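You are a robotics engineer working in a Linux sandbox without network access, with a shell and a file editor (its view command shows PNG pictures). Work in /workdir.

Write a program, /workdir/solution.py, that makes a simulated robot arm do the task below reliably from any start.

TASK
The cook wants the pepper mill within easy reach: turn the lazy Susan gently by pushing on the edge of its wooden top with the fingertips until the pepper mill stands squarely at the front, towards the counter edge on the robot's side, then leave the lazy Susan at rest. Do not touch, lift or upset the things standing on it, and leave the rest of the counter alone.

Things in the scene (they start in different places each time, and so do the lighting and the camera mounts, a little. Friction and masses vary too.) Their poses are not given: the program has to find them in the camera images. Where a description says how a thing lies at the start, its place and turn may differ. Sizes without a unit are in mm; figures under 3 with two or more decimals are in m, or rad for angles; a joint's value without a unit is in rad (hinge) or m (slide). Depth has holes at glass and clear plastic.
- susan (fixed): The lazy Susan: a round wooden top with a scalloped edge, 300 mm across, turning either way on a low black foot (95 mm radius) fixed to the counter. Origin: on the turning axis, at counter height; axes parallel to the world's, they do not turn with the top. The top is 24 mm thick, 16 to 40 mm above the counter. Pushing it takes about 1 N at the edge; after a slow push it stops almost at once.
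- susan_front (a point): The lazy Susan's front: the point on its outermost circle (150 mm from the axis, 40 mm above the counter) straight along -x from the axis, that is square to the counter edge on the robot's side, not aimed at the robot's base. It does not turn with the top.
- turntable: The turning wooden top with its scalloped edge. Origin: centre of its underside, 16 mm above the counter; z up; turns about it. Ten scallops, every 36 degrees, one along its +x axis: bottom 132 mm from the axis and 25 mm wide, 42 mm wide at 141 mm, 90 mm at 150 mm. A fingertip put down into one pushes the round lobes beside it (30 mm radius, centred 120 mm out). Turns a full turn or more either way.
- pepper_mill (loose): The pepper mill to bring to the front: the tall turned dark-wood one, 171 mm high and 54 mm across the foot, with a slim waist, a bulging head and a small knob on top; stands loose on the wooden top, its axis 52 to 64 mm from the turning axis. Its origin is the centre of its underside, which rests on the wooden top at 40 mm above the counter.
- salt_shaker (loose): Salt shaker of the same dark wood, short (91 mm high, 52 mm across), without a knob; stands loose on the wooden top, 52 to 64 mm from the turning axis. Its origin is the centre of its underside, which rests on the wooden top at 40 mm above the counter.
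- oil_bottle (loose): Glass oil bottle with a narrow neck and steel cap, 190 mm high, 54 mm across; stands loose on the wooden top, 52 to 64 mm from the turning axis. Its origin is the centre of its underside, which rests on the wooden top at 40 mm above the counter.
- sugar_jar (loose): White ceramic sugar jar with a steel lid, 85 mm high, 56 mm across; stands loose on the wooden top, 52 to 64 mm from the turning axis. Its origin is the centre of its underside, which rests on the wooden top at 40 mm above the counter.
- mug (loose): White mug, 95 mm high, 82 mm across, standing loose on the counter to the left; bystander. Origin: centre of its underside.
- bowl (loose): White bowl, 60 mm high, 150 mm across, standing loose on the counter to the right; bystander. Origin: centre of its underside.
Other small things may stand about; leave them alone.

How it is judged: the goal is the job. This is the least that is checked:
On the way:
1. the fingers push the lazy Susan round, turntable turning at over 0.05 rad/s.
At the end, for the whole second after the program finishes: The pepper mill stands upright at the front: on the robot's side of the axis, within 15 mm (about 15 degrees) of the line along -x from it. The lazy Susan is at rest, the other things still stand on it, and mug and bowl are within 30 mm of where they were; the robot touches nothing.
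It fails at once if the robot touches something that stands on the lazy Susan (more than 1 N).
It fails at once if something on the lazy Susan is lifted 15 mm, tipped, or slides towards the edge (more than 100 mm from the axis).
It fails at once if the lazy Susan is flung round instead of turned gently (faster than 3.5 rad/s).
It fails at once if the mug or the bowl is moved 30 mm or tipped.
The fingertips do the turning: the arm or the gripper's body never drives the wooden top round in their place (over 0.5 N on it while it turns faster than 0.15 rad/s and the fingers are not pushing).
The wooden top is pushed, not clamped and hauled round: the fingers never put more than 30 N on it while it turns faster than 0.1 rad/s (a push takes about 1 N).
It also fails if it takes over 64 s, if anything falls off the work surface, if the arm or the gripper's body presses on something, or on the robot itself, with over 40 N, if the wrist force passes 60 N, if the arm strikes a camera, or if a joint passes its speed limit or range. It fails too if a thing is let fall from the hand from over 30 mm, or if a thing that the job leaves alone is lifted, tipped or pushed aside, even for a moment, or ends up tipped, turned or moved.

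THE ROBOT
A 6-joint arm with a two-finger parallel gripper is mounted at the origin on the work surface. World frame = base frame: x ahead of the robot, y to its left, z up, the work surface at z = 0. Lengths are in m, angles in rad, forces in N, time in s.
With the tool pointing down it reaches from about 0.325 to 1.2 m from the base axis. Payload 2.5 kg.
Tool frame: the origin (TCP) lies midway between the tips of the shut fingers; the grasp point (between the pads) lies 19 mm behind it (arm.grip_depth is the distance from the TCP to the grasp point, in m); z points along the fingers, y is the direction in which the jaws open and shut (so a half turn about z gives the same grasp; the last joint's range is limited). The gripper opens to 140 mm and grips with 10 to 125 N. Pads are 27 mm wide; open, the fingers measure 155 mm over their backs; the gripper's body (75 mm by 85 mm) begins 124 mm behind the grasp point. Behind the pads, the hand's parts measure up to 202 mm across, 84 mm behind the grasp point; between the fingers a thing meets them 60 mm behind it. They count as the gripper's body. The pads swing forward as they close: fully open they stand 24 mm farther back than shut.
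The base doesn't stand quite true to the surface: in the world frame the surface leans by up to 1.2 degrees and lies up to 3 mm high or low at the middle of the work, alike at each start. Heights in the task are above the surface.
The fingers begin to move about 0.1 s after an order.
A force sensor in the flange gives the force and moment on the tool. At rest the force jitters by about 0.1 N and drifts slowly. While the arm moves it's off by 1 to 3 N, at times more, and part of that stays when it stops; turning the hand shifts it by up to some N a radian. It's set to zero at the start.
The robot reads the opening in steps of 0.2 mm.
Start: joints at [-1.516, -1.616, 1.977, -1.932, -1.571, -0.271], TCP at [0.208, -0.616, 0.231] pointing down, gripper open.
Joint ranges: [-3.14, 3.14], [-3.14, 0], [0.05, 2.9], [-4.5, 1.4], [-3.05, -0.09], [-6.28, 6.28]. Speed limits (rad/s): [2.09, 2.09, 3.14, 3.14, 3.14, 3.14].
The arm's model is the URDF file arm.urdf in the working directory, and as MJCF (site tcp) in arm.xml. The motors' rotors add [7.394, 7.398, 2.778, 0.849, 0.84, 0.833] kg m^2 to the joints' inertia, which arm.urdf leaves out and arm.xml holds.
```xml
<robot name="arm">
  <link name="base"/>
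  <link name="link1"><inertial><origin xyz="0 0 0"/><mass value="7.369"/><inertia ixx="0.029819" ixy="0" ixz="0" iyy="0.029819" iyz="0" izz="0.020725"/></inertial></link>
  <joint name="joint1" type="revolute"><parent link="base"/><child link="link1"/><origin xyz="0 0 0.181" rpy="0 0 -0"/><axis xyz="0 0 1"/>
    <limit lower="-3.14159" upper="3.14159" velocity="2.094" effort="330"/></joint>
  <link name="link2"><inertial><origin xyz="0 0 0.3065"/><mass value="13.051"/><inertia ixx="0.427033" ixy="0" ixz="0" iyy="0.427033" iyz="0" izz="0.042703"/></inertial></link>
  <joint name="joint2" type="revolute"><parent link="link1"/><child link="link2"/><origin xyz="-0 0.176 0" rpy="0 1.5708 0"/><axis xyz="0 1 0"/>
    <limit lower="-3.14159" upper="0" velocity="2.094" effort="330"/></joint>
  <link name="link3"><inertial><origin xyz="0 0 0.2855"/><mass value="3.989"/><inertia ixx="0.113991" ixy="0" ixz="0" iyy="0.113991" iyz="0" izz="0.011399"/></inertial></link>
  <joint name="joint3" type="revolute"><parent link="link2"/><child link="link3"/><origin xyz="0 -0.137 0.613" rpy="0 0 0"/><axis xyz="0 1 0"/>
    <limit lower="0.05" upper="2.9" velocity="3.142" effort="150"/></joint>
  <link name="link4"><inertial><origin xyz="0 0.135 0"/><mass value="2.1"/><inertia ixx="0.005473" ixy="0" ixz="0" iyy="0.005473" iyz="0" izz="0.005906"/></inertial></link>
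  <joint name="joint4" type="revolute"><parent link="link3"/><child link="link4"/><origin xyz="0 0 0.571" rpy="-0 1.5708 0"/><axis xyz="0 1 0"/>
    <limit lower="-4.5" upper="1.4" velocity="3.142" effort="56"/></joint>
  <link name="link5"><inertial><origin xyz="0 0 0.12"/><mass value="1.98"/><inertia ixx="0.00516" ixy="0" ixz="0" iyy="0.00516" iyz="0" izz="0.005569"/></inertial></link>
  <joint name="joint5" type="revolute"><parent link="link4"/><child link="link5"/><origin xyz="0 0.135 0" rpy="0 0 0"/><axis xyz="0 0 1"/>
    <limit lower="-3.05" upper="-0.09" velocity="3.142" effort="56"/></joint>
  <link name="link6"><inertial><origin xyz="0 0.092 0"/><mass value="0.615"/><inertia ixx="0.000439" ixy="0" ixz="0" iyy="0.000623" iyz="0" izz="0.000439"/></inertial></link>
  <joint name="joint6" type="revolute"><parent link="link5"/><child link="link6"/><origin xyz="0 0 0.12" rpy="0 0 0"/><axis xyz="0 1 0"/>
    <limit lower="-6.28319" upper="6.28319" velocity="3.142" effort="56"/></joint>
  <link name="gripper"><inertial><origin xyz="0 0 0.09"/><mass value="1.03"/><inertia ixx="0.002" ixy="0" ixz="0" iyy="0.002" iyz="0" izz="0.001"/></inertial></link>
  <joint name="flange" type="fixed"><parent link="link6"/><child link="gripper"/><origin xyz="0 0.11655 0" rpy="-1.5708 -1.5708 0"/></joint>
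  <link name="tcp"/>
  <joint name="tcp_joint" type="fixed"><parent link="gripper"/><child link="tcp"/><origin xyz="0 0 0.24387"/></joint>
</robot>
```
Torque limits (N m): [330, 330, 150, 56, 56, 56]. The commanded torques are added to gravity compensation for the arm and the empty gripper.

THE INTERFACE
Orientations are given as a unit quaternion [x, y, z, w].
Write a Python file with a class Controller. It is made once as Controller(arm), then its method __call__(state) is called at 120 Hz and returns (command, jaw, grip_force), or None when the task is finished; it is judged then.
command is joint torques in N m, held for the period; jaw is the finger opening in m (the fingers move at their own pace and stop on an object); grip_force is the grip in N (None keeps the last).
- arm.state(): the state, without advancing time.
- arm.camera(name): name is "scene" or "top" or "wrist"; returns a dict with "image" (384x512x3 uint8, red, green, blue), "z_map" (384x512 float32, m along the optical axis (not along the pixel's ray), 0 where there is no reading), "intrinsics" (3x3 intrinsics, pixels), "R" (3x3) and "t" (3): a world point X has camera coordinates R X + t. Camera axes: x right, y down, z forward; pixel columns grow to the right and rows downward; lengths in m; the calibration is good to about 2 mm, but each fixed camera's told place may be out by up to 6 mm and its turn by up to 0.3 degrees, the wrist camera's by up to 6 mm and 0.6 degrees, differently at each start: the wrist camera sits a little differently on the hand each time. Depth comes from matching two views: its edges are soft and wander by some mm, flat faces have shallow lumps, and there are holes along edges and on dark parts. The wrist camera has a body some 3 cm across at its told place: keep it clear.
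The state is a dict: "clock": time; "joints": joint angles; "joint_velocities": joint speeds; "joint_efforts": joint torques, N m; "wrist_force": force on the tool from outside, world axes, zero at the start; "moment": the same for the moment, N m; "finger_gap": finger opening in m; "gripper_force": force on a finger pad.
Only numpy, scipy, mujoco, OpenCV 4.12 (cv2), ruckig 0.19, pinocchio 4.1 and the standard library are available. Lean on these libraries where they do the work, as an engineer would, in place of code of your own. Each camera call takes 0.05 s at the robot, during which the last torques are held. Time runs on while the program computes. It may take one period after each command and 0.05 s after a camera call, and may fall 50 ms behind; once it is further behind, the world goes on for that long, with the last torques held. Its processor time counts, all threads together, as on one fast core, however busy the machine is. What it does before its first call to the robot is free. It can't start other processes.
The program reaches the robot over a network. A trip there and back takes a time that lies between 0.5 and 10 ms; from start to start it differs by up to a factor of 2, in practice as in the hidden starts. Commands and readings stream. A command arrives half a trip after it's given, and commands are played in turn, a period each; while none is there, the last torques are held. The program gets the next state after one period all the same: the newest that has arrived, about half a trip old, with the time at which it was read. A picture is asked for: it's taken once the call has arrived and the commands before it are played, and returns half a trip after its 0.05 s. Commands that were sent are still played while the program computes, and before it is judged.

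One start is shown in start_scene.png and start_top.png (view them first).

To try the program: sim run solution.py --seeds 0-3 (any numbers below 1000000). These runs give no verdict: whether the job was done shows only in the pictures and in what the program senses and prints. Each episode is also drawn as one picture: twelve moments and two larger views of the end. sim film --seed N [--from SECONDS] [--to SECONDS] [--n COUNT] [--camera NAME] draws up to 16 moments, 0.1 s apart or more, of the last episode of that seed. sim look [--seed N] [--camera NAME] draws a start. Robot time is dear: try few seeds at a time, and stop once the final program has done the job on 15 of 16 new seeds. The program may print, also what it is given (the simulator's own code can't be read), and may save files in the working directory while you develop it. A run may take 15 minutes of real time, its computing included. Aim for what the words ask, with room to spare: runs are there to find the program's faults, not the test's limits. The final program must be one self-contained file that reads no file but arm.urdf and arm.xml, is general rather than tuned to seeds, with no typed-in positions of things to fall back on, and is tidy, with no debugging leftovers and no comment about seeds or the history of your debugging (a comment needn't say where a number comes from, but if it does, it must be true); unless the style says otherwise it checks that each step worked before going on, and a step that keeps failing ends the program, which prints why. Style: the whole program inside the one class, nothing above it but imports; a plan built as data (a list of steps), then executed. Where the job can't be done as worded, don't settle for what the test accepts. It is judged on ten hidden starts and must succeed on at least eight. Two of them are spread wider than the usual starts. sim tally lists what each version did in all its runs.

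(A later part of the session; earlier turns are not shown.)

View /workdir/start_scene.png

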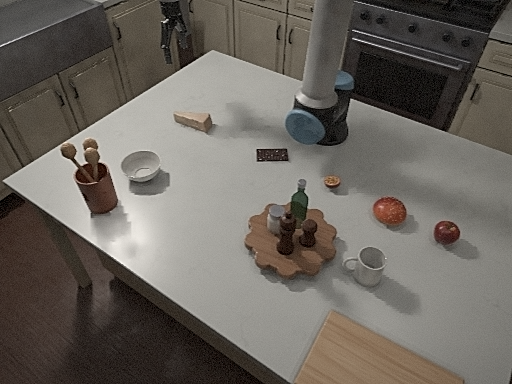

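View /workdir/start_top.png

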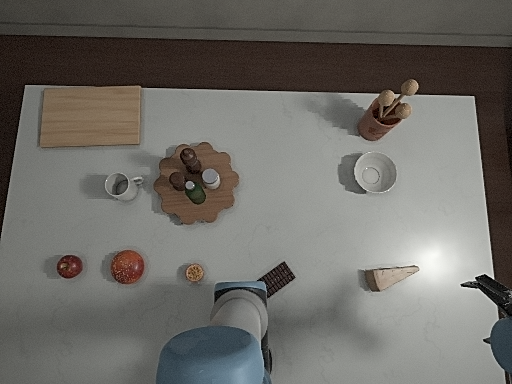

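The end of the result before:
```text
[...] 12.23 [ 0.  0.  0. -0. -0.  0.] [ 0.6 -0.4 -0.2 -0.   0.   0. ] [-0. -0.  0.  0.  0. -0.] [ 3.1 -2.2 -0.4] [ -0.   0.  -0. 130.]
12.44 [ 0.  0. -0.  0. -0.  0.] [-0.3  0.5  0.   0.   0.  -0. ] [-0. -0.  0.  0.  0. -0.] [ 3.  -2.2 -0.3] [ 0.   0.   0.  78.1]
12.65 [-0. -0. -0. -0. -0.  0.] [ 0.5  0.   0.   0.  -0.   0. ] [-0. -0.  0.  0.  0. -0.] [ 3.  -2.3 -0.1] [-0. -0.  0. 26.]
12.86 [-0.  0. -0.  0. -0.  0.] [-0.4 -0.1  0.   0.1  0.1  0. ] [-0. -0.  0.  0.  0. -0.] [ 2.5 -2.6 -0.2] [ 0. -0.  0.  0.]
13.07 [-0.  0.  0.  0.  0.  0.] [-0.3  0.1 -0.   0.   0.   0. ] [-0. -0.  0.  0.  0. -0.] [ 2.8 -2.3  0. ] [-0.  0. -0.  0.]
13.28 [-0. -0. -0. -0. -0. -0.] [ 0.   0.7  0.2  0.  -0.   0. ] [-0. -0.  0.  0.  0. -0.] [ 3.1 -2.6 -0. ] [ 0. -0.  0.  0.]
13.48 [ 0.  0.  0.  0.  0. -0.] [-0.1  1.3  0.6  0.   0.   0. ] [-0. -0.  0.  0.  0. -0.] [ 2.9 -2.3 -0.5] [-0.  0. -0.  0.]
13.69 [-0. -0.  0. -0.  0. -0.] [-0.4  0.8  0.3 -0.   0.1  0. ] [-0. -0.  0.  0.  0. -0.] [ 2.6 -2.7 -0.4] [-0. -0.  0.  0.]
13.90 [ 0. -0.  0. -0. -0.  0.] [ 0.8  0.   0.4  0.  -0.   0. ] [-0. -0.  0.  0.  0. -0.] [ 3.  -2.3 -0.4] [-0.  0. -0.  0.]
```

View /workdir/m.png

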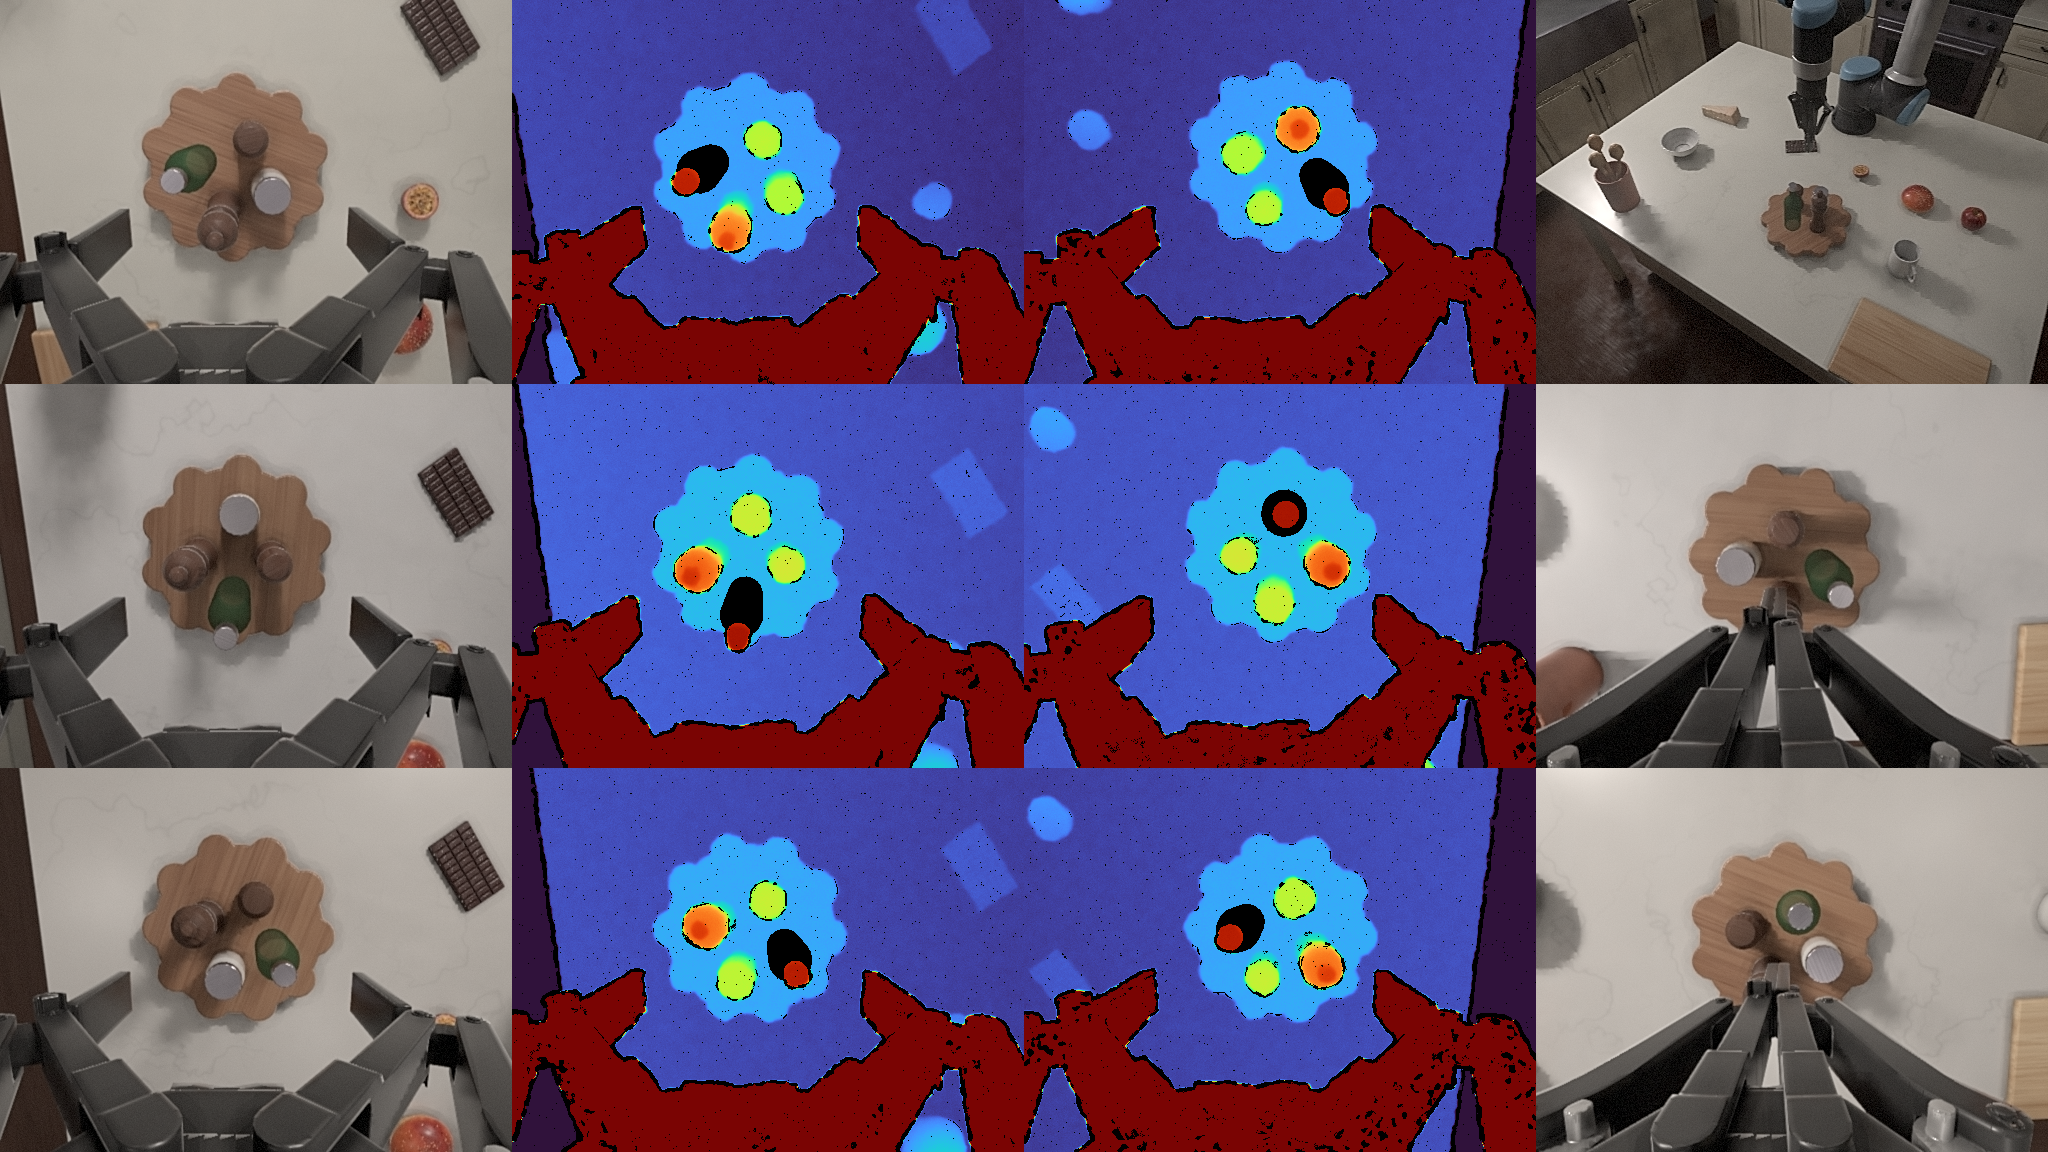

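```bash
cd /workdir; cat > solution.py <<'E'
from types import SimpleNamespace

import cv2
import mujoco
import numpy as np
import ruckig
from scipy.interpolate import CubicSpline
from scipy.optimize import least_squares
from scipy.spatial.transform import Rotation


class Controller:
    """Turns the lazy Susan until the pepper mill stands at its front.

    The top camera finds the Susan and the wrist camera measures it from above. The shut
    fingertips then go down into a scallop and travel round the axis, and the result is
    measured again. Steps are generators that yield once a control period.

    The "Susan frame" has its origin on the turning axis at counter height, z normal to
    the counter and x along the world's. Bearings are angles about its z axis.
    """

    class StepFailed(Exception):
        """A step did not have the effect it should have had."""

    # (step, step to go back to when it fails, tries)
    PLAN = [
        ("find_susan", "find_susan", 3),
        ("hover", "hover", 2),
        ("measure_susan", "hover", 3),
        ("choose_stroke", "hover", 2),
        ("approach_scallop", "approach_scallop", 2),
        ("enter_scallop", "hover", 3),
        ("push_round", "hover", 2),
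        ("leave_scallop", "leave_scallop", 2),
        ("hover", "hover", 2),
        ("measure_turn", "measure_turn", 3),
        ("check_front", "choose_stroke", 4),
    ]

    # The lazy Susan
    TOP_HEIGHT = 0.040
    PITCH = 2 * np.pi / 10
    SCALLOP_BOTTOM = 0.132
    LOBE_CENTRE = 0.120
    LOBE_RADIUS = 0.030
    FRONT = np.pi
    FRONT_TOLERANCE = np.radians(4)

    # The shut hand, as boxes (low corner, high corner) in the tool frame
    PAD_WIDTH = 0.027
    PADS_THICKNESS = 0.015
    JAW_OPEN = 0.140
    GRIP_FORCE = 20.0
    HAND_BOXES = np.array([
        [[-0.014, -0.015, -0.060], [0.014, 0.015, 0.000]],     # pads
        [[-0.020, -0.070, -0.143], [0.020, 0.070, -0.060]],    # finger links
        [[-0.038, -0.070, -0.244], [0.038, 0.070, -0.143]],    # body
        [[0.038, -0.020, -0.250], [0.090, 0.035, -0.200]],     # camera
        [[-0.060, -0.060, -0.420], [0.060, 0.060, -0.244]],    # wrist
    ])

    # A stroke
    HOVER_HEIGHT = 0.32
    ENTRY_HEIGHT = 0.065
    PUSH_HEIGHT = 0.025
    PUSH_RADIUS = 0.150
    LEAN = np.radians(10)       # the hand leans outward, away from the tall things
    AMPLE_CLEARANCE = 0.040
    LEAST_CLEARANCE = 0.015
    TURN_RATE = 0.45
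    ENTRY_FORCE_LIMIT = 6.0
    PUSH_FORCE_LIMIT = 12.0

    # The arm
    PERIOD = 1 / 120
    TIME_LIMIT = 63.0
    KP, KD, KI = 500.0, 36.0, 2000.0
    JOINT_SPEEDS = np.array([1.0, 1.0, 1.4, 1.4, 1.4, 2.0])
    JOINT_ACCELERATIONS = np.array([2.0, 2.0, 2.5, 3.0, 3.0, 5.0])
    TORQUE_LIMITS = np.array([330, 330, 150, 56, 56, 56])

    def __init__(self, arm):
        cv2.setNumThreads(1)
        self.arm = arm
        self.model = mujoco.MjModel.from_xml_path("arm.xml")
        self.model.opt.gravity[:] = 0       # the robot compensates gravity itself
        self.data = mujoco.MjData(self.model)
        self.state = arm.state()
        self.q_ref = np.array(self.state["joints"])
        self.v_ref = np.zeros(6)
        self.a_ref = np.zeros(6)
        self.error_sum = np.zeros(6)
        self.force_bias = np.zeros(3)
        self.jaw = self.JAW_OPEN
        tool_x = self.tool_pose(self.q_ref)[1][:, 0]
        self.yaw = np.arctan2(tool_x[1], tool_x[0])     # not wrapped, like the last joint
        self.lean = 0.0
        self.susan = None
        self.obstacles = None
        self.stroke = None
        self.program = self.execute(self.PLAN)

    def __call__(self, state):
        self.state = state
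        try:
            next(self.program)
        except StopIteration:
            return None
        self.force_bias += (state["wrist_force"] - self.force_bias) * self.PERIOD / 3.0
        return self.servo_torques(), self.jaw, self.GRIP_FORCE

    def execute(self, plan):
        """Runs the steps in turn, going back after a failure until a step's tries are spent."""
        failures = [0] * len(plan)
        index = 0
        while index < len(plan):
            name, fallback, tries = plan[index]
            try:
                yield from getattr(self, name)()
                index += 1
            except self.StepFailed as reason:
                failures[index] += 1
                self.report(f"{name} failed: {reason}")
                if failures[index] >= tries:
                    self.report(f"giving up: {name} failed {tries} times")
                    return
                while plan[index][0] != fallback:
                    index -= 1
        self.report("done")

    def report(self, text):
        print(f"[{self.state['clock']:5.1f} s] {text}")

    def require(self, condition, reason):
        if not condition:
            raise self.StepFailed(reason)

    # ------------------------------------------------------------------ steps

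    def find_susan(self):
        """Finds the Susan, and what stands around it, in the top camera's picture."""
        yield from self.wait(0.05)
        view = self.depth_view(self.arm.camera("top"))
        self.susan = self.fit_top(view, self.search_top(view))
        self.obstacles = self.surroundings(view, self.susan)

    def hover(self):
        """Brings the open hand over the axis, well above the things on the top."""
        target = self.to_world(0, 0, self.HOVER_HEIGHT)
        position = self.tool_pose(self.q_ref)[0]
        if position[2] < target[2] - 0.02:
            yield from self.move([*position[:2], target[2]], self.yaw, self.lean, 0.3)
        self.jaw = self.JAW_OPEN
        yield from self.move(target, self.yaw, 0.0, 0.5)
        yield from self.await_jaw()

    def measure_susan(self):
        """Measures from two opposite turns of the hand, so the camera's mounting error cancels."""
        first, _ = yield from self.look_down()
        opposite = self.yaw + np.copysign(np.pi, self.q_ref[5])
        yield from self.move(self.tool_pose(self.q_ref)[0], opposite, 0.0, 0.5)
        second, _ = yield from self.look_down()
        self.susan = SimpleNamespace(
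            origin=(first.origin + second.origin) / 2,
            axes=self.level_axes(first.axes[:, 2] + second.axes[:, 2]),
            scallop=first.scallop + self.wrap(second.scallop - first.scallop, self.PITCH) / 2,
            mill=(first.mill + second.mill) / 2)
        self.require(np.linalg.norm(first.mill - second.mill) < 0.010
                     and abs(self.wrap(second.scallop - first.scallop, self.PITCH)) < np.radians(3),
                     "the two views of the lazy Susan disagree")
        self.report(f"the pepper mill is {np.degrees(self.turn_needed()):.1f} deg from the front")

    def choose_stroke(self):
        """Chooses the scallop whose arc keeps clear of everything, shortening the arc if need be."""
        yield
        turn = self.turn_needed()
        play = np.copysign(self.scallop_play(), turn)
        bearings = np.linspace(-np.pi, np.pi, 72, endpoint=False)
        clearances = [self.hand_clearance(bearing) for bearing in bearings]
        for share in (1, 1 / 2, 1 / 3):
            sweep = share * turn + play
            options = []
            for scallop in self.susan.scallop + self.PITCH * np.arange(10):
                middle = self.wrap(scallop + sweep / 2)
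                arc = middle + sweep * np.linspace(-0.5, 0.5, 40)
                clearance = np.interp(arc, bearings, clearances, period=2 * np.pi).min()
                if clearance >= self.LEAST_CLEARANCE and self.within_reach(arc):
                    score = min(clearance, self.AMPLE_CLEARANCE) - 0.001 * abs(arc[0] - self.yaw)
                    options.append((score, arc[0], clearance))
            if options:
                break
        self.require(options, "there is no room for the hand at the edge of the lazy Susan")
        self.require(self.state["clock"] + abs(sweep) / self.TURN_RATE + 12 < self.TIME_LIMIT,
                     "there is no time left for another stroke")
        _, start, clearance = max(options)
        self.stroke = SimpleNamespace(start=start, end=start + sweep, play=play)
        self.report(f"stroke from {np.degrees(start):.0f} deg through {np.degrees(sweep):.0f} deg, "
                    f"{1000 * clearance:.0f} mm clear of the things around")

    def approach_scallop(self):
        """Brings the shut fingertips to just above the chosen scallop."""
        self.jaw = 0.0
        yield from self.move_at_edge(self.stroke.start, self.HOVER_HEIGHT, 0.4)
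        yield from self.await_jaw()
        yield from self.move_at_edge(self.stroke.start, self.ENTRY_HEIGHT, 0.25)

    def enter_scallop(self):
        """Lowers the fingertips into the scallop; they should meet nothing."""
        yield from self.zero_force()
        yield from self.move_at_edge(self.stroke.start, self.PUSH_HEIGHT, 0.03, self.ENTRY_FORCE_LIMIT)

    def push_round(self):
        """Pushes the lobe round, then backs off it to the middle of the scallop."""
        yield from self.zero_force()
        yield from self.sweep_to(self.stroke.end)
        yield from self.sweep_to(self.stroke.end - self.stroke.play)

    def leave_scallop(self):
        yield from self.move_at_edge(self.yaw, self.ENTRY_HEIGHT, 0.08)
        yield from self.move_at_edge(self.yaw, self.HOVER_HEIGHT, 0.3)

    def measure_turn(self):
        """Measures how the top now stands, twice, to see that it is at rest."""
        first, _ = yield from self.look_down()
        yield from self.wait(0.3)
        second, _ = yield from self.look_down()
        self.require(abs(self.wrap(second.scallop - first.scallop, self.PITCH)) < np.radians(1),
                     "the lazy Susan is still turning")
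        self.susan.scallop = second.scallop
        self.susan.mill = (first.mill + second.mill) / 2

    def check_front(self):
        yield
        turn = self.turn_needed()
        verdict = f"the pepper mill is {np.degrees(turn):.1f} deg from the front"
        self.require(abs(turn) < self.FRONT_TOLERANCE, verdict)
        self.report(verdict)

    # --------------------------------------------------------------- geometry

    @staticmethod
    def wrap(angle, period=2 * np.pi):
        return (angle + period / 2) % period - period / 2

    @staticmethod
    def level_axes(normal):
        """Axes, as columns, with z along the normal and x towards the world's x."""
        z = normal / np.linalg.norm(normal)
        y = np.cross(z, [1, 0, 0])
        y /= np.linalg.norm(y)
        return np.column_stack([np.cross(y, z), y, z])

    @staticmethod
    def hand_axes(yaw, lean):
        """Tool pointing down with its camera side towards yaw, its top leaning the same way."""
        return Rotation.from_euler("ZYX", [yaw, lean, np.pi]).as_matrix()

    @staticmethod
    def polar(radius, bearing, height):
        return np.array([radius * np.cos(bearing), radius * np.sin(bearing), height])

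    def to_world(self, radius, bearing, height):
        return self.susan.origin + self.susan.axes @ self.polar(radius, bearing, height)

    def turn_needed(self):
        return self.wrap(self.FRONT - np.arctan2(self.susan.mill[1], self.susan.mill[0]))

    def scallop_play(self):
        """The angle the fingertips travel from a scallop's middle until their corner meets the lobe."""
        inner = self.PUSH_RADIUS - np.cos(self.LEAN) * self.PAD_WIDTH / 2
        side = self.PADS_THICKNESS / 2
        corner = np.hypot(inner, side)
        lobe = np.arccos((corner ** 2 + self.LOBE_CENTRE ** 2 - self.LOBE_RADIUS ** 2)
                         / (2 * corner * self.LOBE_CENTRE))
        return self.PITCH / 2 - lobe - np.arctan2(side, inner)

    def hand_clearance(self, bearing):
        """The distance from the pushing hand to the nearest thing around the Susan."""
        tip = self.polar(self.PUSH_RADIUS, bearing, self.PUSH_HEIGHT)
        points = ((self.obstacles - tip) @ self.hand_axes(bearing, self.LEAN))[:, None]
        nearest = np.clip(points, self.HAND_BOXES[:, 0], self.HAND_BOXES[:, 1])
        return np.linalg.norm(points - nearest, axis=2).min(initial=0.1)

    def within_reach(self, arc):
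        """Whether the wrist of the leaning hand stays in the arm's reach along the arc."""
        radius = self.PUSH_RADIUS + 0.36 * np.sin(self.LEAN)
        return all(0.33 < np.hypot(*self.to_world(radius, bearing, 0)[:2]) < 1.08 for bearing in arc)

    # ------------------------------------------------------------- perception

    def look_down(self):
        """Measures the top and the pepper mill in one wrist picture, and notes what stands around."""
        yield from self.wait(0.15)
        view = self.depth_view(self.arm.camera("wrist"))
        yield from self.wait(0.05)
        susan = self.fit_top(view, self.susan.origin[:2])
        yield from self.wait(0.05)
        susan.mill = self.find_mill(view, susan)
        return susan, self.surroundings(view, susan)

    def depth_view(self, picture):
        """Turns a picture into world points with their heights above the fitted counter plane."""
        depth, k = picture["z_map"], picture["intrinsics"]
        rows, columns = np.indices(depth.shape)
        rays = np.dstack([(columns - k[0, 2]) / k[0, 0], (rows - k[1, 2]) / k[1, 1],
                          np.ones(depth.shape)]) @ picture["R"]
        eye = -picture["R"].T @ picture["t"]
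        points = eye + rays * depth[..., None]
        valid = depth > 0

        sample = points[::5, ::5][valid[::5, ::5]]
        design = np.column_stack([sample[:, :2], np.ones(len(sample))])
        plane = np.zeros(3)
        for band in (0.030, 0.020, 0.012, 0.008, 0.005, 0.005):
            near = np.abs(sample[:, 2] - design @ plane) < band
            self.require(near.sum() > 300, "the counter is not in view")
            plane = np.linalg.lstsq(design[near], sample[near, 2], rcond=None)[0]
        axes = self.level_axes(np.array([-plane[0], -plane[1], 1]))
        level = plane[2] * axes[2, 2]
        return SimpleNamespace(image=picture["image"], eye=eye, rays=rays, points=points, valid=valid,
                               axes=axes, level=level, heights=points @ axes[:, 2] - level)

    def search_top(self, view):
        """The rough world x, y of the best match for a free-standing disc at the top's height."""
        cell, size = 0.005, 400
        corner = np.array([-0.2, -1.0])
        at_height = view.valid & (np.abs(view.heights - self.TOP_HEIGHT) < 0.012)
        extent = np.column_stack([corner, corner + cell * size])
        grid = np.histogram2d(*view.points[at_height][:, :2].T, bins=size, range=extent)[0] > 0
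        radius = cell * np.hypot(*np.mgrid[-38:39, -38:39])
        inside, outside = (radius > 0.09) & (radius < 0.135), (radius > 0.16) & (radius < 0.19)
        match = cv2.filter2D(grid.astype(np.float32), -1, inside / inside.sum() - outside / outside.sum())
        self.require(match.max() > 0.4, "no lazy Susan in view")
        return corner + cell * (np.array(np.unravel_index(match.argmax(), match.shape)) + 0.5)

    def outline_distance(self, points, scallop):
        """How far points, given from the axis, lie outside the top with a scallop at that bearing."""
        radius = np.hypot(*points.T)
        off_lobe = self.wrap(np.arctan2(points[:, 1], points[:, 0]) - scallop - self.PITCH / 2, self.PITCH)
        to_lobe = np.hypot(radius * np.cos(off_lobe) - self.LOBE_CENTRE, radius * np.sin(off_lobe))
        return np.minimum(radius - self.SCALLOP_BOTTOM, to_lobe - self.LOBE_RADIUS)

    def fit_top(self, view, guess):
        """Fits the scalloped outline near a world x, y: gives the Susan frame and a scallop's bearing."""
        def beside(mask, width):
            return cv2.dilate(mask.astype(np.uint8), np.ones((width, width), np.uint8)) > 0

        low = view.valid & (view.heights < 0.6 * self.TOP_HEIGHT)
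        tall = view.valid & (view.heights > 1.5 * self.TOP_HEIGHT)
        rays = view.rays[view.valid & ~low & beside(low, 3) & ~beside(tall, 7)] @ view.axes
        eye = view.eye @ view.axes
        edge = eye[:2] + rays[:, :2] * (view.level + self.TOP_HEIGHT - eye[2]) / rays[:, 2:]
        centre = guess @ view.axes[:2, :2]
        edge = edge[np.abs(np.linalg.norm(edge - centre, axis=1) - 0.141) < 0.035]
        self.require(len(edge) > 100, "too little of the lazy Susan's edge is in view")

        def misfit(x):
            return self.outline_distance(edge - x[:2], x[2]) - x[3]     # x[3]: swell of the soft edge

        centre = least_squares(lambda c: np.linalg.norm(edge - c, axis=1) - 0.143, centre,
                               loss="cauchy", f_scale=0.01, ftol=1e-3).x
        starts = [np.array([*centre, scallop, 0]) for scallop in np.linspace(0, self.PITCH, 12)]
        fit = least_squares(misfit, min(starts, key=lambda x: np.abs(misfit(x)).mean()),
                            loss="cauchy", f_scale=0.002, x_scale=[1, 1, 7, 1], ftol=1e-4)
        self.require(np.median(np.abs(fit.fun)) < 0.003 and abs(fit.x[3]) < 0.008,
                     "the edge in view does not match the lazy Susan's")
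        return SimpleNamespace(origin=view.axes @ [*fit.x[:2], view.level], axes=view.axes,
                               scallop=fit.x[2], mill=None)

    def find_mill(self, view, susan):
        """The pepper mill's x, y in the Susan frame.

        Only the mill has a solid body 110 to 175 mm above the top: the shaker and the jar
        end below that, and the bottle is glass up to its narrow cap.
        """
        above_top = view.heights - self.TOP_HEIGHT
        band = view.valid & (above_top > 0.110) & (above_top < 0.175)
        points = ((view.points[band] - susan.origin) @ susan.axes)[:, :2]
        points = points[np.hypot(*points.T) < 0.11]
        places = [self.polar(0.058, bearing, 0)[:2] for bearing in np.linspace(-np.pi, np.pi, 37)]
        centre = max(places, key=lambda place: (np.hypot(*(points - place).T) < 0.028).sum())
        for _ in range(3):
            head = points[np.hypot(*(points - centre).T) < 0.033]
            footprint = np.unique(np.round(head / 0.003), axis=0) * 0.003
            self.require(len(footprint) * 0.003 ** 2 > np.pi * 0.016 ** 2, "no pepper mill in view")
            centre = footprint.mean(axis=0)
        self.require(0.04 < np.hypot(*centre) < 0.08, "the pepper mill is not in its place on the top")
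        return centre

    def surroundings(self, view, susan):
        """Points, in the Susan frame and thinned out, of the things that stand around the Susan."""
        raised = view.valid & (view.heights > 0.012) & (view.heights < self.HOVER_HEIGHT - 0.02)
        depth = (view.points - view.eye) @ view.axes[:, 2]
        hand = view.valid & (np.abs(depth) < 0.25)
        near_hand = cv2.dilate(hand.astype(np.uint8), np.ones((15, 15), np.uint8)) > 0
        solid = cv2.morphologyEx((raised & ~near_hand).astype(np.uint8), cv2.MORPH_OPEN,
                                 np.ones((3, 3), np.uint8)) > 0
        points = (view.points[solid] - susan.origin) @ susan.axes
        radius = np.hypot(*points[:, :2].T)
        return np.unique(np.round(points[(radius > 0.165) & (radius < 0.32)] / 0.006), axis=0) * 0.006

    # ----------------------------------------------------------------- motion

    def wait(self, seconds):
        for _ in range(round(seconds / self.PERIOD)):
            yield

    def await_jaw(self):
        deadline = self.state["clock"] + 1.5
        while abs(self.state["finger_gap"] - self.jaw) > 0.002:
            self.require(self.state["clock"] < deadline, "the fingers did not reach their opening")
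            yield

    def zero_force(self):
        readings = []
        for _ in self.wait(0.15):
            readings.append(self.state["wrist_force"])
            yield
        self.force_bias = np.mean(readings, axis=0)

    def move(self, position, yaw, lean, speed, force_limit=25.0):
        """Moves the fingertips along a straight line while the hand turns."""
        start = np.array([*self.tool_pose(self.q_ref)[0], self.yaw, self.lean])
        poses = np.linspace(start, [*position, yaw, lean], 20)
        yield from self.follow(poses, speed, 1.0, force_limit)

    def move_at_edge(self, bearing, height, speed, force_limit=25.0):
        position = self.to_world(self.PUSH_RADIUS, bearing, height)
        yield from self.move(position, bearing, self.LEAN, speed, force_limit)

    def sweep_to(self, end):
        """Carries the fingertips round the axis, the hand turning with the top."""
        poses = np.array([[*self.to_world(self.PUSH_RADIUS, bearing, self.PUSH_HEIGHT), bearing, self.LEAN]
                          for bearing in np.linspace(self.yaw, end, 20)])
        yield from self.follow(poses, self.TURN_RATE * self.PUSH_RADIUS, 0.05, self.PUSH_FORCE_LIMIT)

    def follow(self, poses, speed, acceleration, force_limit):
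        """Follows poses (x, y, z, yaw, lean); stops and fails if the hand meets resistance."""
        knots = np.linspace(0, 1, len(poses))
        joints = [self.q_ref]
        for pose in poses[1:]:
            joints.append(self.solve_joints(pose[:3], self.hand_axes(*pose[3:]), joints[-1]))
        path = CubicSpline(knots, joints)
        travel = np.abs(path(knots, 1)).max(axis=0) + 1e-3
        length = np.linalg.norm(np.diff(poses[:, :3], axis=0), axis=1).sum() + 1e-4
        timing = self.time_law(min(speed / length, *(self.JOINT_SPEEDS / travel)),
                               min(acceleration / length, *(self.JOINT_ACCELERATIONS / travel)))
        yield from self.wait(0.05)      # lets the clock catch up with the time spent computing

        start, elapsed = self.state["clock"], 0.0
        try:
            while elapsed < timing.duration:
                elapsed = min(self.state["clock"] - start, timing.duration)
                (s,), (rate,), (change,) = timing.at_time(elapsed)
                self.q_ref = path(s)
                self.v_ref = path(s, 1) * rate
                self.a_ref = path(s, 2) * rate ** 2 + path(s, 1) * change
                self.yaw, self.lean = poses[0, 3:] + s * (poses[-1, 3:] - poses[0, 3:])
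                yield
                force = np.linalg.norm(self.state["wrist_force"] - self.force_bias)
                self.require(force < force_limit, f"the hand met a resistance of {force:.0f} N")
        finally:
            self.v_ref, self.a_ref = np.zeros(6), np.zeros(6)
        yield from self.wait(0.05)
        miss = np.linalg.norm(self.tool_pose(self.state["joints"])[0] - poses[-1, :3])
        self.require(miss < 0.003, f"the hand stopped {1000 * miss:.0f} mm from its goal")

    @staticmethod
    def time_law(rate, acceleration):
        """A jerk-limited run of the path parameter from 0 to 1."""
        request = ruckig.InputParameter(1)
        request.current_position = [0.0]
        request.target_position = [1.0]
        request.max_velocity = [rate]
        request.max_acceleration = [acceleration]
        request.max_jerk = [acceleration / 0.15]
        timing = ruckig.Trajectory(1)
        ruckig.Ruckig(1).calculate(request, timing)
        return timing

    def tool_pose(self, joints):
        self.data.qpos[:] = joints
        mujoco.mj_kinematics(self.model, self.data)
        tcp = self.data.site("tcp")
        return tcp.xpos.copy(), tcp.xmat.reshape(3, 3).copy()

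    def solve_joints(self, position, axes, joints):
        """Inverse kinematics by Newton's method, from nearby joint angles."""
        jacobian = np.zeros((6, 6))
        low, high = self.model.jnt_range.T
        for _ in range(15):
            here, turned = self.tool_pose(joints)
            error = np.concatenate([position - here, Rotation.from_matrix(axes @ turned.T).as_rotvec()])
            if np.abs(error).max() < 1e-8:
                self.require(np.all((joints > low + 0.05) & (joints < high - 0.05)),
                             "the move would take a joint to its limit")
                return joints
            mujoco.mj_comPos(self.model, self.data)
            mujoco.mj_jacSite(self.model, self.data, jacobian[:3], jacobian[3:], self.model.site("tcp").id)
            joints = joints + np.linalg.solve(jacobian, error)
        raise self.StepFailed("the move is out of reach")

    def servo_torques(self):
        """Computed-torque PID control about the reference motion."""
        error = self.q_ref - self.state["joints"]
        self.error_sum = np.clip(self.error_sum + error * self.PERIOD, -0.002, 0.002)
        self.data.qpos[:] = self.state["joints"]
        self.data.qvel[:] = self.v_ref
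        self.data.qacc[:] = (self.a_ref + self.KP * error + self.KI * self.error_sum
                             + self.KD * (self.v_ref - self.state["joint_velocities"]))
        mujoco.mj_inverse(self.model, self.data)
        return np.clip(self.data.qfrc_inverse, -self.TORQUE_LIMITS, self.TORQUE_LIMITS)
E
python3 - <<'E'
import re
s=open('/workdir/solution.py').read()
s=s.replace('''        first, _ = yield from self.look_down()
        opposite''','''        first, around_first = yield from self.look_down()
        opposite''').replace('''        second, _ = yield from self.look_down()
        self.susan = SimpleNamespace(''','''        second, around_second = yield from self.look_down()
        self.obstacles = np.vstack([self.obstacles, around_first, around_second])
        self.susan = SimpleNamespace(''').replace('image=picture["image"], ','')
open('/workdir/solution.py','w').write(s)
E
cat > off.py <<'E'
from solution import *
import pickle,glob,time
np.set_printoptions(precision=1,suppress=True,linewidth=200)
class A:
    def state(s): return {'joints':np.array([-1.516,-1.616,1.977,-1.932,-1.571,-.271]),'clock':0}
for f in sorted(glob.glob('data/[pw]_*')):
    d=pickle.load(open(f,'rb'));c=Controller(A());print(f)
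    for k in ['top','scene','a','b','c','d']:
        if k not in d: continue
        try:
            t=time.process_time();v=c.depth_view(d[k]);t1=time.process_time()
            if k=='top': g=c.search_top(v)
            s=c.fit_top(v,g);t2=time.process_time();o=c.surroundings(v,s);m=c.find_mill(v,s);t3=time.process_time()
            print('%6s'%k,s.origin*1e3,np.degrees(s.axes[:2,2]),'sc %.1f mill %.1f r %.1f'%(np.degrees(s.scallop)%36,np.degrees(np.arctan2(m[1],m[0])),np.hypot(*m)*1e3),len(o),'%.3f'%np.hypot(*o[:,:2].T).min(initial=1),np.diff([t,t1,t2,t3])*1e3)
        except c.StepFailed as e: print(k,e)
E
python3 off.py
```

```text
data/p_2148562.pkl
   top [648.6  15.    3.5] [-0.4 -0.3] sc 3.5 mill 77.2 r 55.9 0 1.000 [17.1 15.5  6.6]
 scene [666.3  12.9   0.3] [-0.6 -0.2] sc 4.0 mill 77.4 r 56.9 15 0.163 [12.8  3.8  3.4]
data/p_2148564.pkl
   top [616.   41.9   1.8] [-0.7 -0. ] sc 0.2 mill -75.2 r 50.4 0 1.000 [ 4.2 13.   3.3]
scene no pepper mill in view
data/p_2148567.pkl
   top [580.8  48.5   3.1] [-0.5 -0. ] sc 24.4 mill 24.8 r 57.7 129 0.299 [ 4.6 13.   3.5]
 scene [576.9  52.1   8.4] [-0.3 -0.2] sc 24.5 mill 25.8 r 63.5 390 0.162 [4.4 4.2 3.5]
data/w_56172.pkl
   top [574.7 114.    2.5] [-0.4  0. ] sc 33.0 mill 71.6 r 51.6 276 0.279 [15.1 14.3  3.4]
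 scene [587.  118.9   5.7] [-0.4 -0.1] sc 33.3 mill 76.5 r 56.6 282 0.165 [4.2 3.8 3.5]
     a [580.9 116.5  -3.5] [-0.6 -0.2] sc 33.5 mill 73.5 r 54.7 150 0.278 [4.4 4.4 5.3]
     b [580.3 115.3  -3.7] [-0.4  0.2] sc 33.6 mill 72.2 r 54.7 156 0.278 [4.4 5.3 5.7]
     c [579.9 116.2  -3.6] [-0.3 -0.1] sc 33.5 mill 74.4 r 55.6 352 0.274 [4.6 4.6 5.9]
     d [581.2 115.5  -3.5] [-0.7  0.1] sc 33.7 mill 72.4 r 55.8 320 0.288 [4.6 4.6 5.8]
data/w_59680.pkl
   top [609.5 -12.1   9.8] [-0.5  0.2] sc 31.0 mill -2.2 r 52.8 0 1.000 [14.6 13.1  3.3]
 scene [622.2  -5.7   0.9] [-0.6  0.1] sc 30.2 mill -5.0 r 52.7 11 0.165 [4.4 3.8 3.4]
     a [613.4  -7.6   6.8] [-0.8 -0.1] sc 31.2 mill -0.4 r 54.8 0 1.000 [4.5 5.  5.4]
     b [611.  -10.3   6.6] [-0.2  0.2] sc 31.3 mill -3.3 r 55.1 0 1.000 [5.  5.9 5.5]
     c [610.8  -7.7   6.7] [-0.4 -0.3] sc 31.4 mill -1.4 r 53.7 0 1.000 [5.  5.5 5.3]
     d [613.6 -10.    6.7] [-0.7  0.3] sc 31.4 mill -1.7 r 54.2 0 1.000 [4.7 5.1 5.1]
data/w_60941.pkl
   top [620.8  -1.1   1.2] [-0.5  0. ] sc 14.6 mill -24.7 r 50.6 0 1.000 [15.4 13.6  3.4]
 scene [634.4  -1.1   6.8] [-0.4  0.1] sc 14.5 mill -23.4 r 49.2 19 0.165 [6.7 4.4 3.6]
     a [621.7  -4.2   0.5] [-0.5  0.1] sc 14.9 mill -26.2 r 54.5 0 1.000 [4.5 4.8 5.2]
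     b [625.8   3.    0.6] [-0.5 -0. ] sc 14.5 mill -27.4 r 54.0 0 1.000 [4.5 5.4 5.1]
     c [627.1  -3.    0.6] [-0.5  0. ] sc 14.8 mill -26.4 r 53.7 0 1.000 [4.5 5.2 5.1]
     d [620.    1.4   0.6] [-0.5  0. ] sc 14.6 mill -27.6 r 54.2 0 1.000 [14.9  5.3  9. ]
```

```bash
cd /workdir; cat > wrap.txt <<'E'

import pickle
Base=Controller
class Controller(Base):
    def __init__(s,arm):
        super().__init__(arm); s.log=[]
    def __call__(s,st):
        r=super().__call__(st)
        p=s.tool_pose(st['joints'])[0]; f=st['wrist_force']-s.force_bias
        s.log.append(np.r_[st['clock'],p[2]*1e3,np.degrees(s.yaw),Rotation.from_euler('z',-s.yaw).apply(f),np.linalg.norm(p-s.tool_pose(s.q_ref)[0])*1e3])
        if r is None:
            c=s.arm.camera('scene')
            try:
                v=s.depth_view(c);su=s.fit_top(v,s.susan.origin[:2]);print('scene mill',s.find_mill(v,su)*1e3)
            except s.StepFailed as e: print('scene',e)
            L=np.array(s.log);low=L[L[:,1]<45];print('max push force',np.linalg.norm(low[:,3:6],axis=1).max(),'track',low[:,6].max())
            np.save('data/log_%d'%(s.susan.origin[0]*1e5),L)
        return r
E
cat solution.py wrap.txt > dev.py; sim run dev.py --seeds 0-2; python3 -c "
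import numpy as np,glob
np.set_printoptions(precision=1,suppress=True,linewidth=200)
L=np.load(sorted(glob.glob('data/log*'))[0]);print(L[L[:,1]<60][::24])"
```

```text
seed 0: ran (25.94 s)
  peaks (forces smoothed over 0.04 s; joint_speed as a share of its limit): {'wrist_N': 3.08, 'joint_speed': 0.63}
  printed:
    [  6.2 s] the pepper mill is 155.0 deg from the front
    [  6.2 s] stroke from -11 deg through 159 deg, 95 mm clear of the things around
    [ 24.6 s] the pepper mill is -1.6 deg from the front
    [ 24.6 s] done
    scene mill [-60.7173913    4.85869565]
    max push force 4.969216565106821 track 0.7574054247242749
seed 1: ran (23.35 s)
  peaks (forces smoothed over 0.04 s; joint_speed as a share of its limit): {'wrist_N': 1.78, 'joint_speed': 0.63}
  printed:
    [  6.1 s] the pepper mill is 105.1 deg from the front
    [  6.1 s] stroke from 111 deg through 109 deg, 100 mm clear of the things around
    [ 22.0 s] the pepper mill is 0.4 deg from the front
    [ 22.0 s] done
    scene mill [-53.83695652  -0.75      ]
    max push force 4.539325541191584 track 0.2832020969294383
seed 2: ran (23.41 s)
  peaks (forces smoothed over 0.04 s; joint_speed as a share of its limit): {'wrist_N': 1.69, 'joint_speed': 0.63}
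  printed:
    [  6.2 s] the pepper mill is -105.6 deg from the front
    [  6.2 s] stroke from 108 deg through -109 deg, 100 mm clear of the things around
    [ 22.1 s] the pepper mill is -0.6 deg from the front
    [ 22.1 s] done
    scene mill [-50.60747664  -0.75700935]
    max push force 2.6483659082309514 track 0.2753313117721164
seed 0 drawn, picture: /workdir/pics/film_9_0.png
seed 1 drawn, picture: /workdir/pics/film_9_1.png
seed 2 drawn, picture: /workdir/pics/film_9_2.png
3 run
[[ 10.2  59.9 -11.3  -0.1  -0.   -0.2   0. ]
 [ 10.4  53.9 -11.3   0.    0.7   0.1   0. ]
 [ 10.6  48.  -11.3   0.6   0.1   0.6   0. ]
 [ 10.8  42.  -11.3   0.   -0.1   0.1   0. ]
 [ 11.   36.  -11.3   0.5   0.3  -0.6   0. ]
 [ 11.2  31.9 -11.3  -0.1   0.2  -0.2   0. ]
 [ 11.4  31.9 -11.3  -0.3  -0.2   0.    0. ]
 [ 11.6  31.9 -11.2  -0.    0.    0.2   0. ]
 [ 11.8  31.9 -10.6   0.8   0.1   0.2   0. ]
 [ 12.   31.9  -9.3   0.4  -0.7  -0.3   0. ]
 [ 12.2  31.9  -7.1   0.2  -1.1   0.4   0. ]
 [ 12.4  31.9  -4.2  -0.4  -1.7  -0.5   0.2]
 [ 12.6  31.9  -0.6   0.5  -1.2   0.2   0.1]
 [ 12.8  31.9   3.8  -0.2  -1.6  -0.1   0.1]
 [ 13.   31.9   8.9  -0.1  -2.3   0.1   0.1]
 [ 13.2  31.8  14.1  -0.7  -2.4   0.2   0. ]
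 [ 13.4  31.8  19.2  -1.2  -2.   -0.2   0. ]
 [ 13.6  31.8  24.4  -1.3  -2.5  -0.4   0.1]
 [ 13.8  31.7  29.6  -1.9  -3.1   0.5   0.1]
 [ 14.   31.6  34.7  -0.9  -2.6   0.2   0.1]
 [ 14.2  31.6  39.9  -1.6  -2.5  -0.5   0.1]
 [ 14.4  31.5  45.   -2.1  -4.   -0.2   0.1]
 [ 14.6  31.4  50.2  -1.7  -2.7  -0.1   0.1]
 [ 14.8  31.2  55.4  -2.5  -2.8   0.4   0.1]
 [ 15.   31.2  60.5  -2.7  -2.5  -0.5   0.1]
 [ 15.2  31.   65.7  -2.9  -2.8   0.1   0.1]
 [ 15.4  30.9  70.8  -2.5  -2.5   0.2   0.1]
 [ 15.6  30.8  76.   -3.1  -2.8   0.3   0.1]
 [ 15.8  30.7  81.2  -2.5  -2.4   0.    0.1]
 [ 16.   30.5  86.3  -2.7  -2.3   0.8   0.1]
 [ 16.2  30.4  91.5  -3.1  -1.8  -0.1   0.1]
 [ 16.4  30.3  96.6  -3.2  -1.2   0.2   0.1]
 [ 16.6  30.2 101.8  -2.7  -1.6   0.5   0.1]
 [ 16.8  30.  107.   -2.8  -2.1   0.6   0.1]
 [ 17.   29.9 112.1  -3.   -1.5   0.7   0.1]
 [ 17.2  29.8 117.3  -3.4  -1.3   0.3   0.1]
 [ 17.4  29.7 122.4  -2.4  -0.7   0.5   0.1]
 [ 17.6  29.6 127.6  -2.5  -1.2  -0.3   0.1]
 [ 17.8  29.5 132.6  -2.7  -1.1   1.    0.1]
 [ 18.   29.4 137.   -2.1  -1.1   0.7   0.2]
 [ 18.2  29.4 140.6  -2.7   0.    0.2   0.1]
 [ 18.4  29.3 143.5  -2.9  -0.8   0.6   0.1]
 [ 18.6  29.3 145.5  -2.   -0.3   0.4   0.1]
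 [ 18.8  29.3 146.9  -2.   -0.7   0.4   0.1]
 [ 19.   29.3 147.4  -2.6   0.2   0.3   0.1]
 [ 19.2  29.3 147.5  -2.7  -0.5   0.2   0.1]
 [ 19.4  29.3 147.4  -2.8   0.4  -0.4   0.1]
 [ 19.6  29.7 146.6  -4.5   0.   -0.5   0.7]
 [ 19.8  29.5 145.3  -3.9   0.4  -0.4   0.3]
 [ 20.   29.4 144.1  -3.7   0.3  -0.3   0.1]
 [ 20.2  29.4 143.7  -3.7   0.6  -0.2   0. ]
 [ 20.4  29.4 143.7  -3.1   0.9  -0.3   0.1]
 [ 20.6  36.2 143.7  -3.5   0.1  -0.7   0. ]
 [ 20.8  52.1 143.7  -2.9   0.7  -0.6   0. ]]
```

View /workdir/pics/film_9_0.png

```bash
cd /workdir; sim film --seed 0 --from 10 --to 21 --n 12 --camera wrist;  sim film --seed 2 --from 9 --to 19 --n 6 --camera scene; python3 -c "
import numpy as np,glob
np.set_printoptions(precision=3,suppress=True,linewidth=200)
L=np.load(sorted(glob.glob('data/log*'))[0]);print(L[(L[:,0]>19.4)&(L[:,0]<19.7)]);d=np.diff(L[:,0]);print(np.c_[L[:-1,0],d][d>.015])"
```

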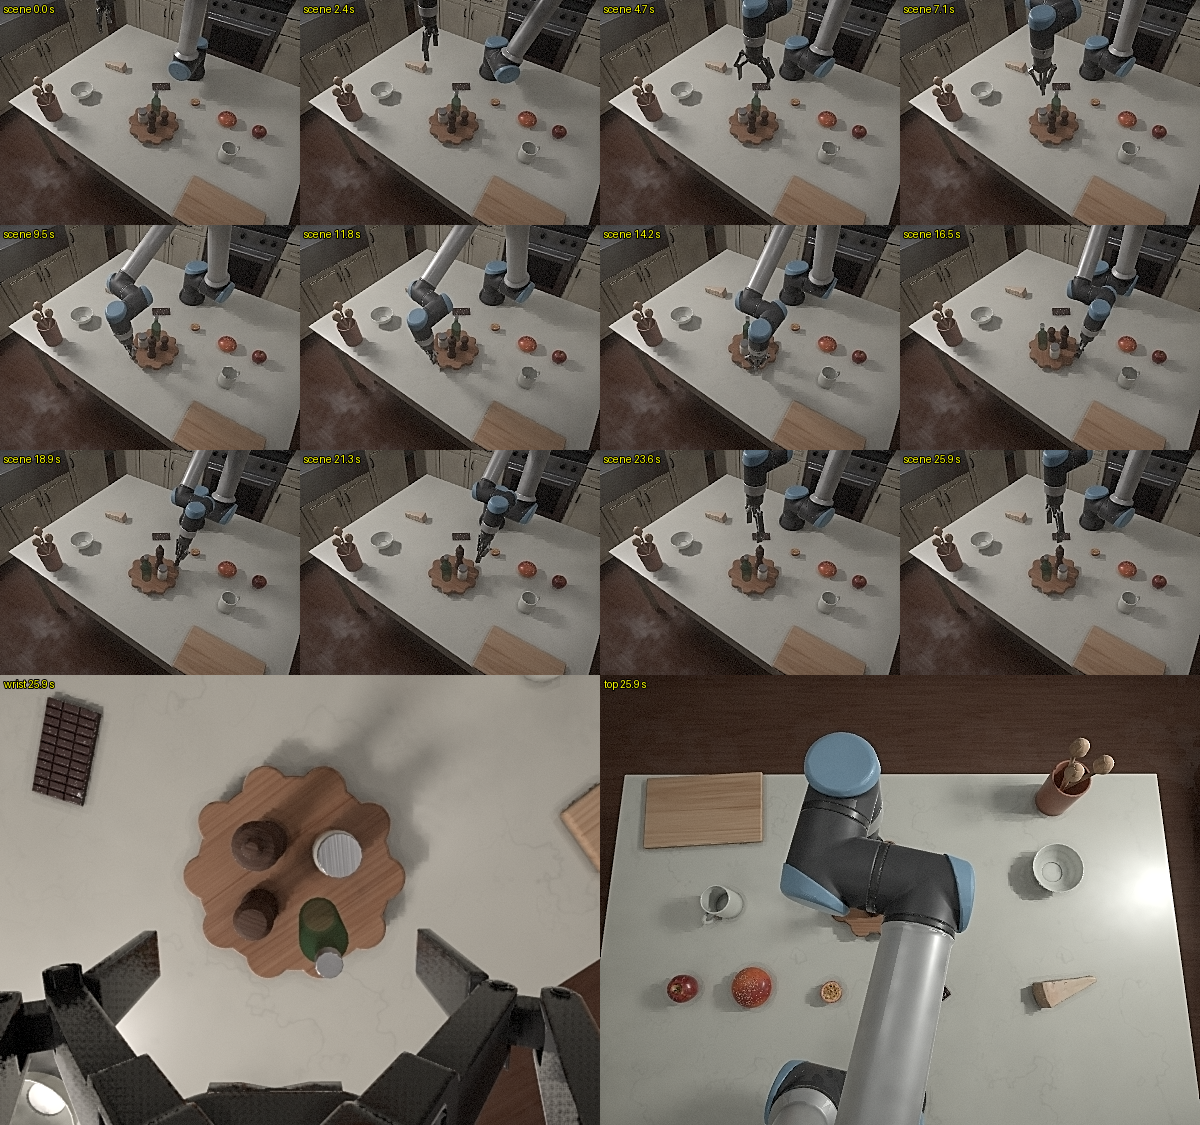

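```text
picture: /workdir/pics/part_0_0.png
picture: /workdir/pics/part_1_2.png
[[ 19.408  29.332 147.343  -2.631   0.068  -0.3     0.089]
 [ 19.417  29.345 147.327  -3.088   0.048  -0.143   0.102]
 [ 19.425  29.343 147.309  -3.002  -0.068  -0.421   0.117]
 [ 19.433  29.356 147.29   -2.917  -0.042  -0.37    0.133]
 [ 19.442  29.355 147.27   -3.174   0.059  -0.732   0.147]
 [ 19.45   29.367 147.248  -3.263  -0.004  -0.363   0.158]
 [ 19.458  29.376 147.225  -3.441  -0.005  -0.409   0.185]
 [ 19.467  29.388 147.201  -3.463   0.321  -0.582   0.205]
 [ 19.475  29.407 147.175  -3.648   0.158  -0.846   0.24 ]
 [ 19.483  29.408 147.148  -3.661   0.051  -0.818   0.261]
 [ 19.492  29.436 147.12   -4.499   0.238  -0.5     0.303]
 [ 19.5    29.458 147.09   -4.011   0.204  -0.572   0.339]
 [ 19.508  29.482 147.06   -4.335   0.318  -0.583   0.385]
 [ 19.517  29.499 147.027  -4.458   0.065  -0.148   0.422]
 [ 19.525  29.535 146.994  -4.844   0.346  -0.377   0.473]
 [ 19.533  29.557 146.959  -4.539   0.11   -0.197   0.516]
 [ 19.542  29.58  146.923  -4.736   0.173  -0.095   0.561]
 [ 19.55   29.597 146.886  -4.514   0.219  -0.648   0.596]
 [ 19.558  29.625 146.847  -4.949  -0.039  -0.092   0.64 ]
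 [ 19.567  29.646 146.807  -4.965   0.192   0.058   0.681]
 [ 19.575  29.65  146.765  -4.759  -0.121  -0.08    0.684]
 [ 19.583  29.656 146.723  -4.508  -0.113  -0.484   0.698]
 [ 19.592  29.66  146.679  -4.149   0.049  -0.557   0.71 ]
 [ 19.6    29.68  146.634  -4.548   0.005  -0.52    0.735]
 [ 19.608  29.692 146.587  -4.356  -0.118  -0.451   0.745]
 [ 19.617  29.685 146.539  -4.416   0.094  -0.096   0.735]
 [ 19.625  29.702 146.49   -4.328   0.137  -0.263   0.757]
 [ 19.633  29.7   146.44   -4.089   0.008  -0.117   0.741]
 [ 19.642  29.698 146.388  -3.825   0.149  -0.031   0.744]
 [ 19.65   29.7   146.335  -4.031   0.339   0.092   0.737]
 [ 19.658  29.7   146.282  -3.498   0.236  -0.11    0.728]
 [ 19.667  29.688 146.227  -3.755   0.473  -0.384   0.7  ]
 [ 19.675  29.687 146.172  -3.978   0.799  -0.396   0.688]
 [ 19.683  29.672 146.116  -3.97    0.657  -0.225   0.664]
 [ 19.692  29.66  146.059  -4.482   0.89   -0.23    0.639]]
[[ 0.05   0.058]
 [ 3.542  0.058]
 [ 6.075  0.058]
 [23.825  0.058]
 [24.425  0.067]]
```

View /workdir/pics/part_0_0.png

View /workdir/pics/part_1_2.png

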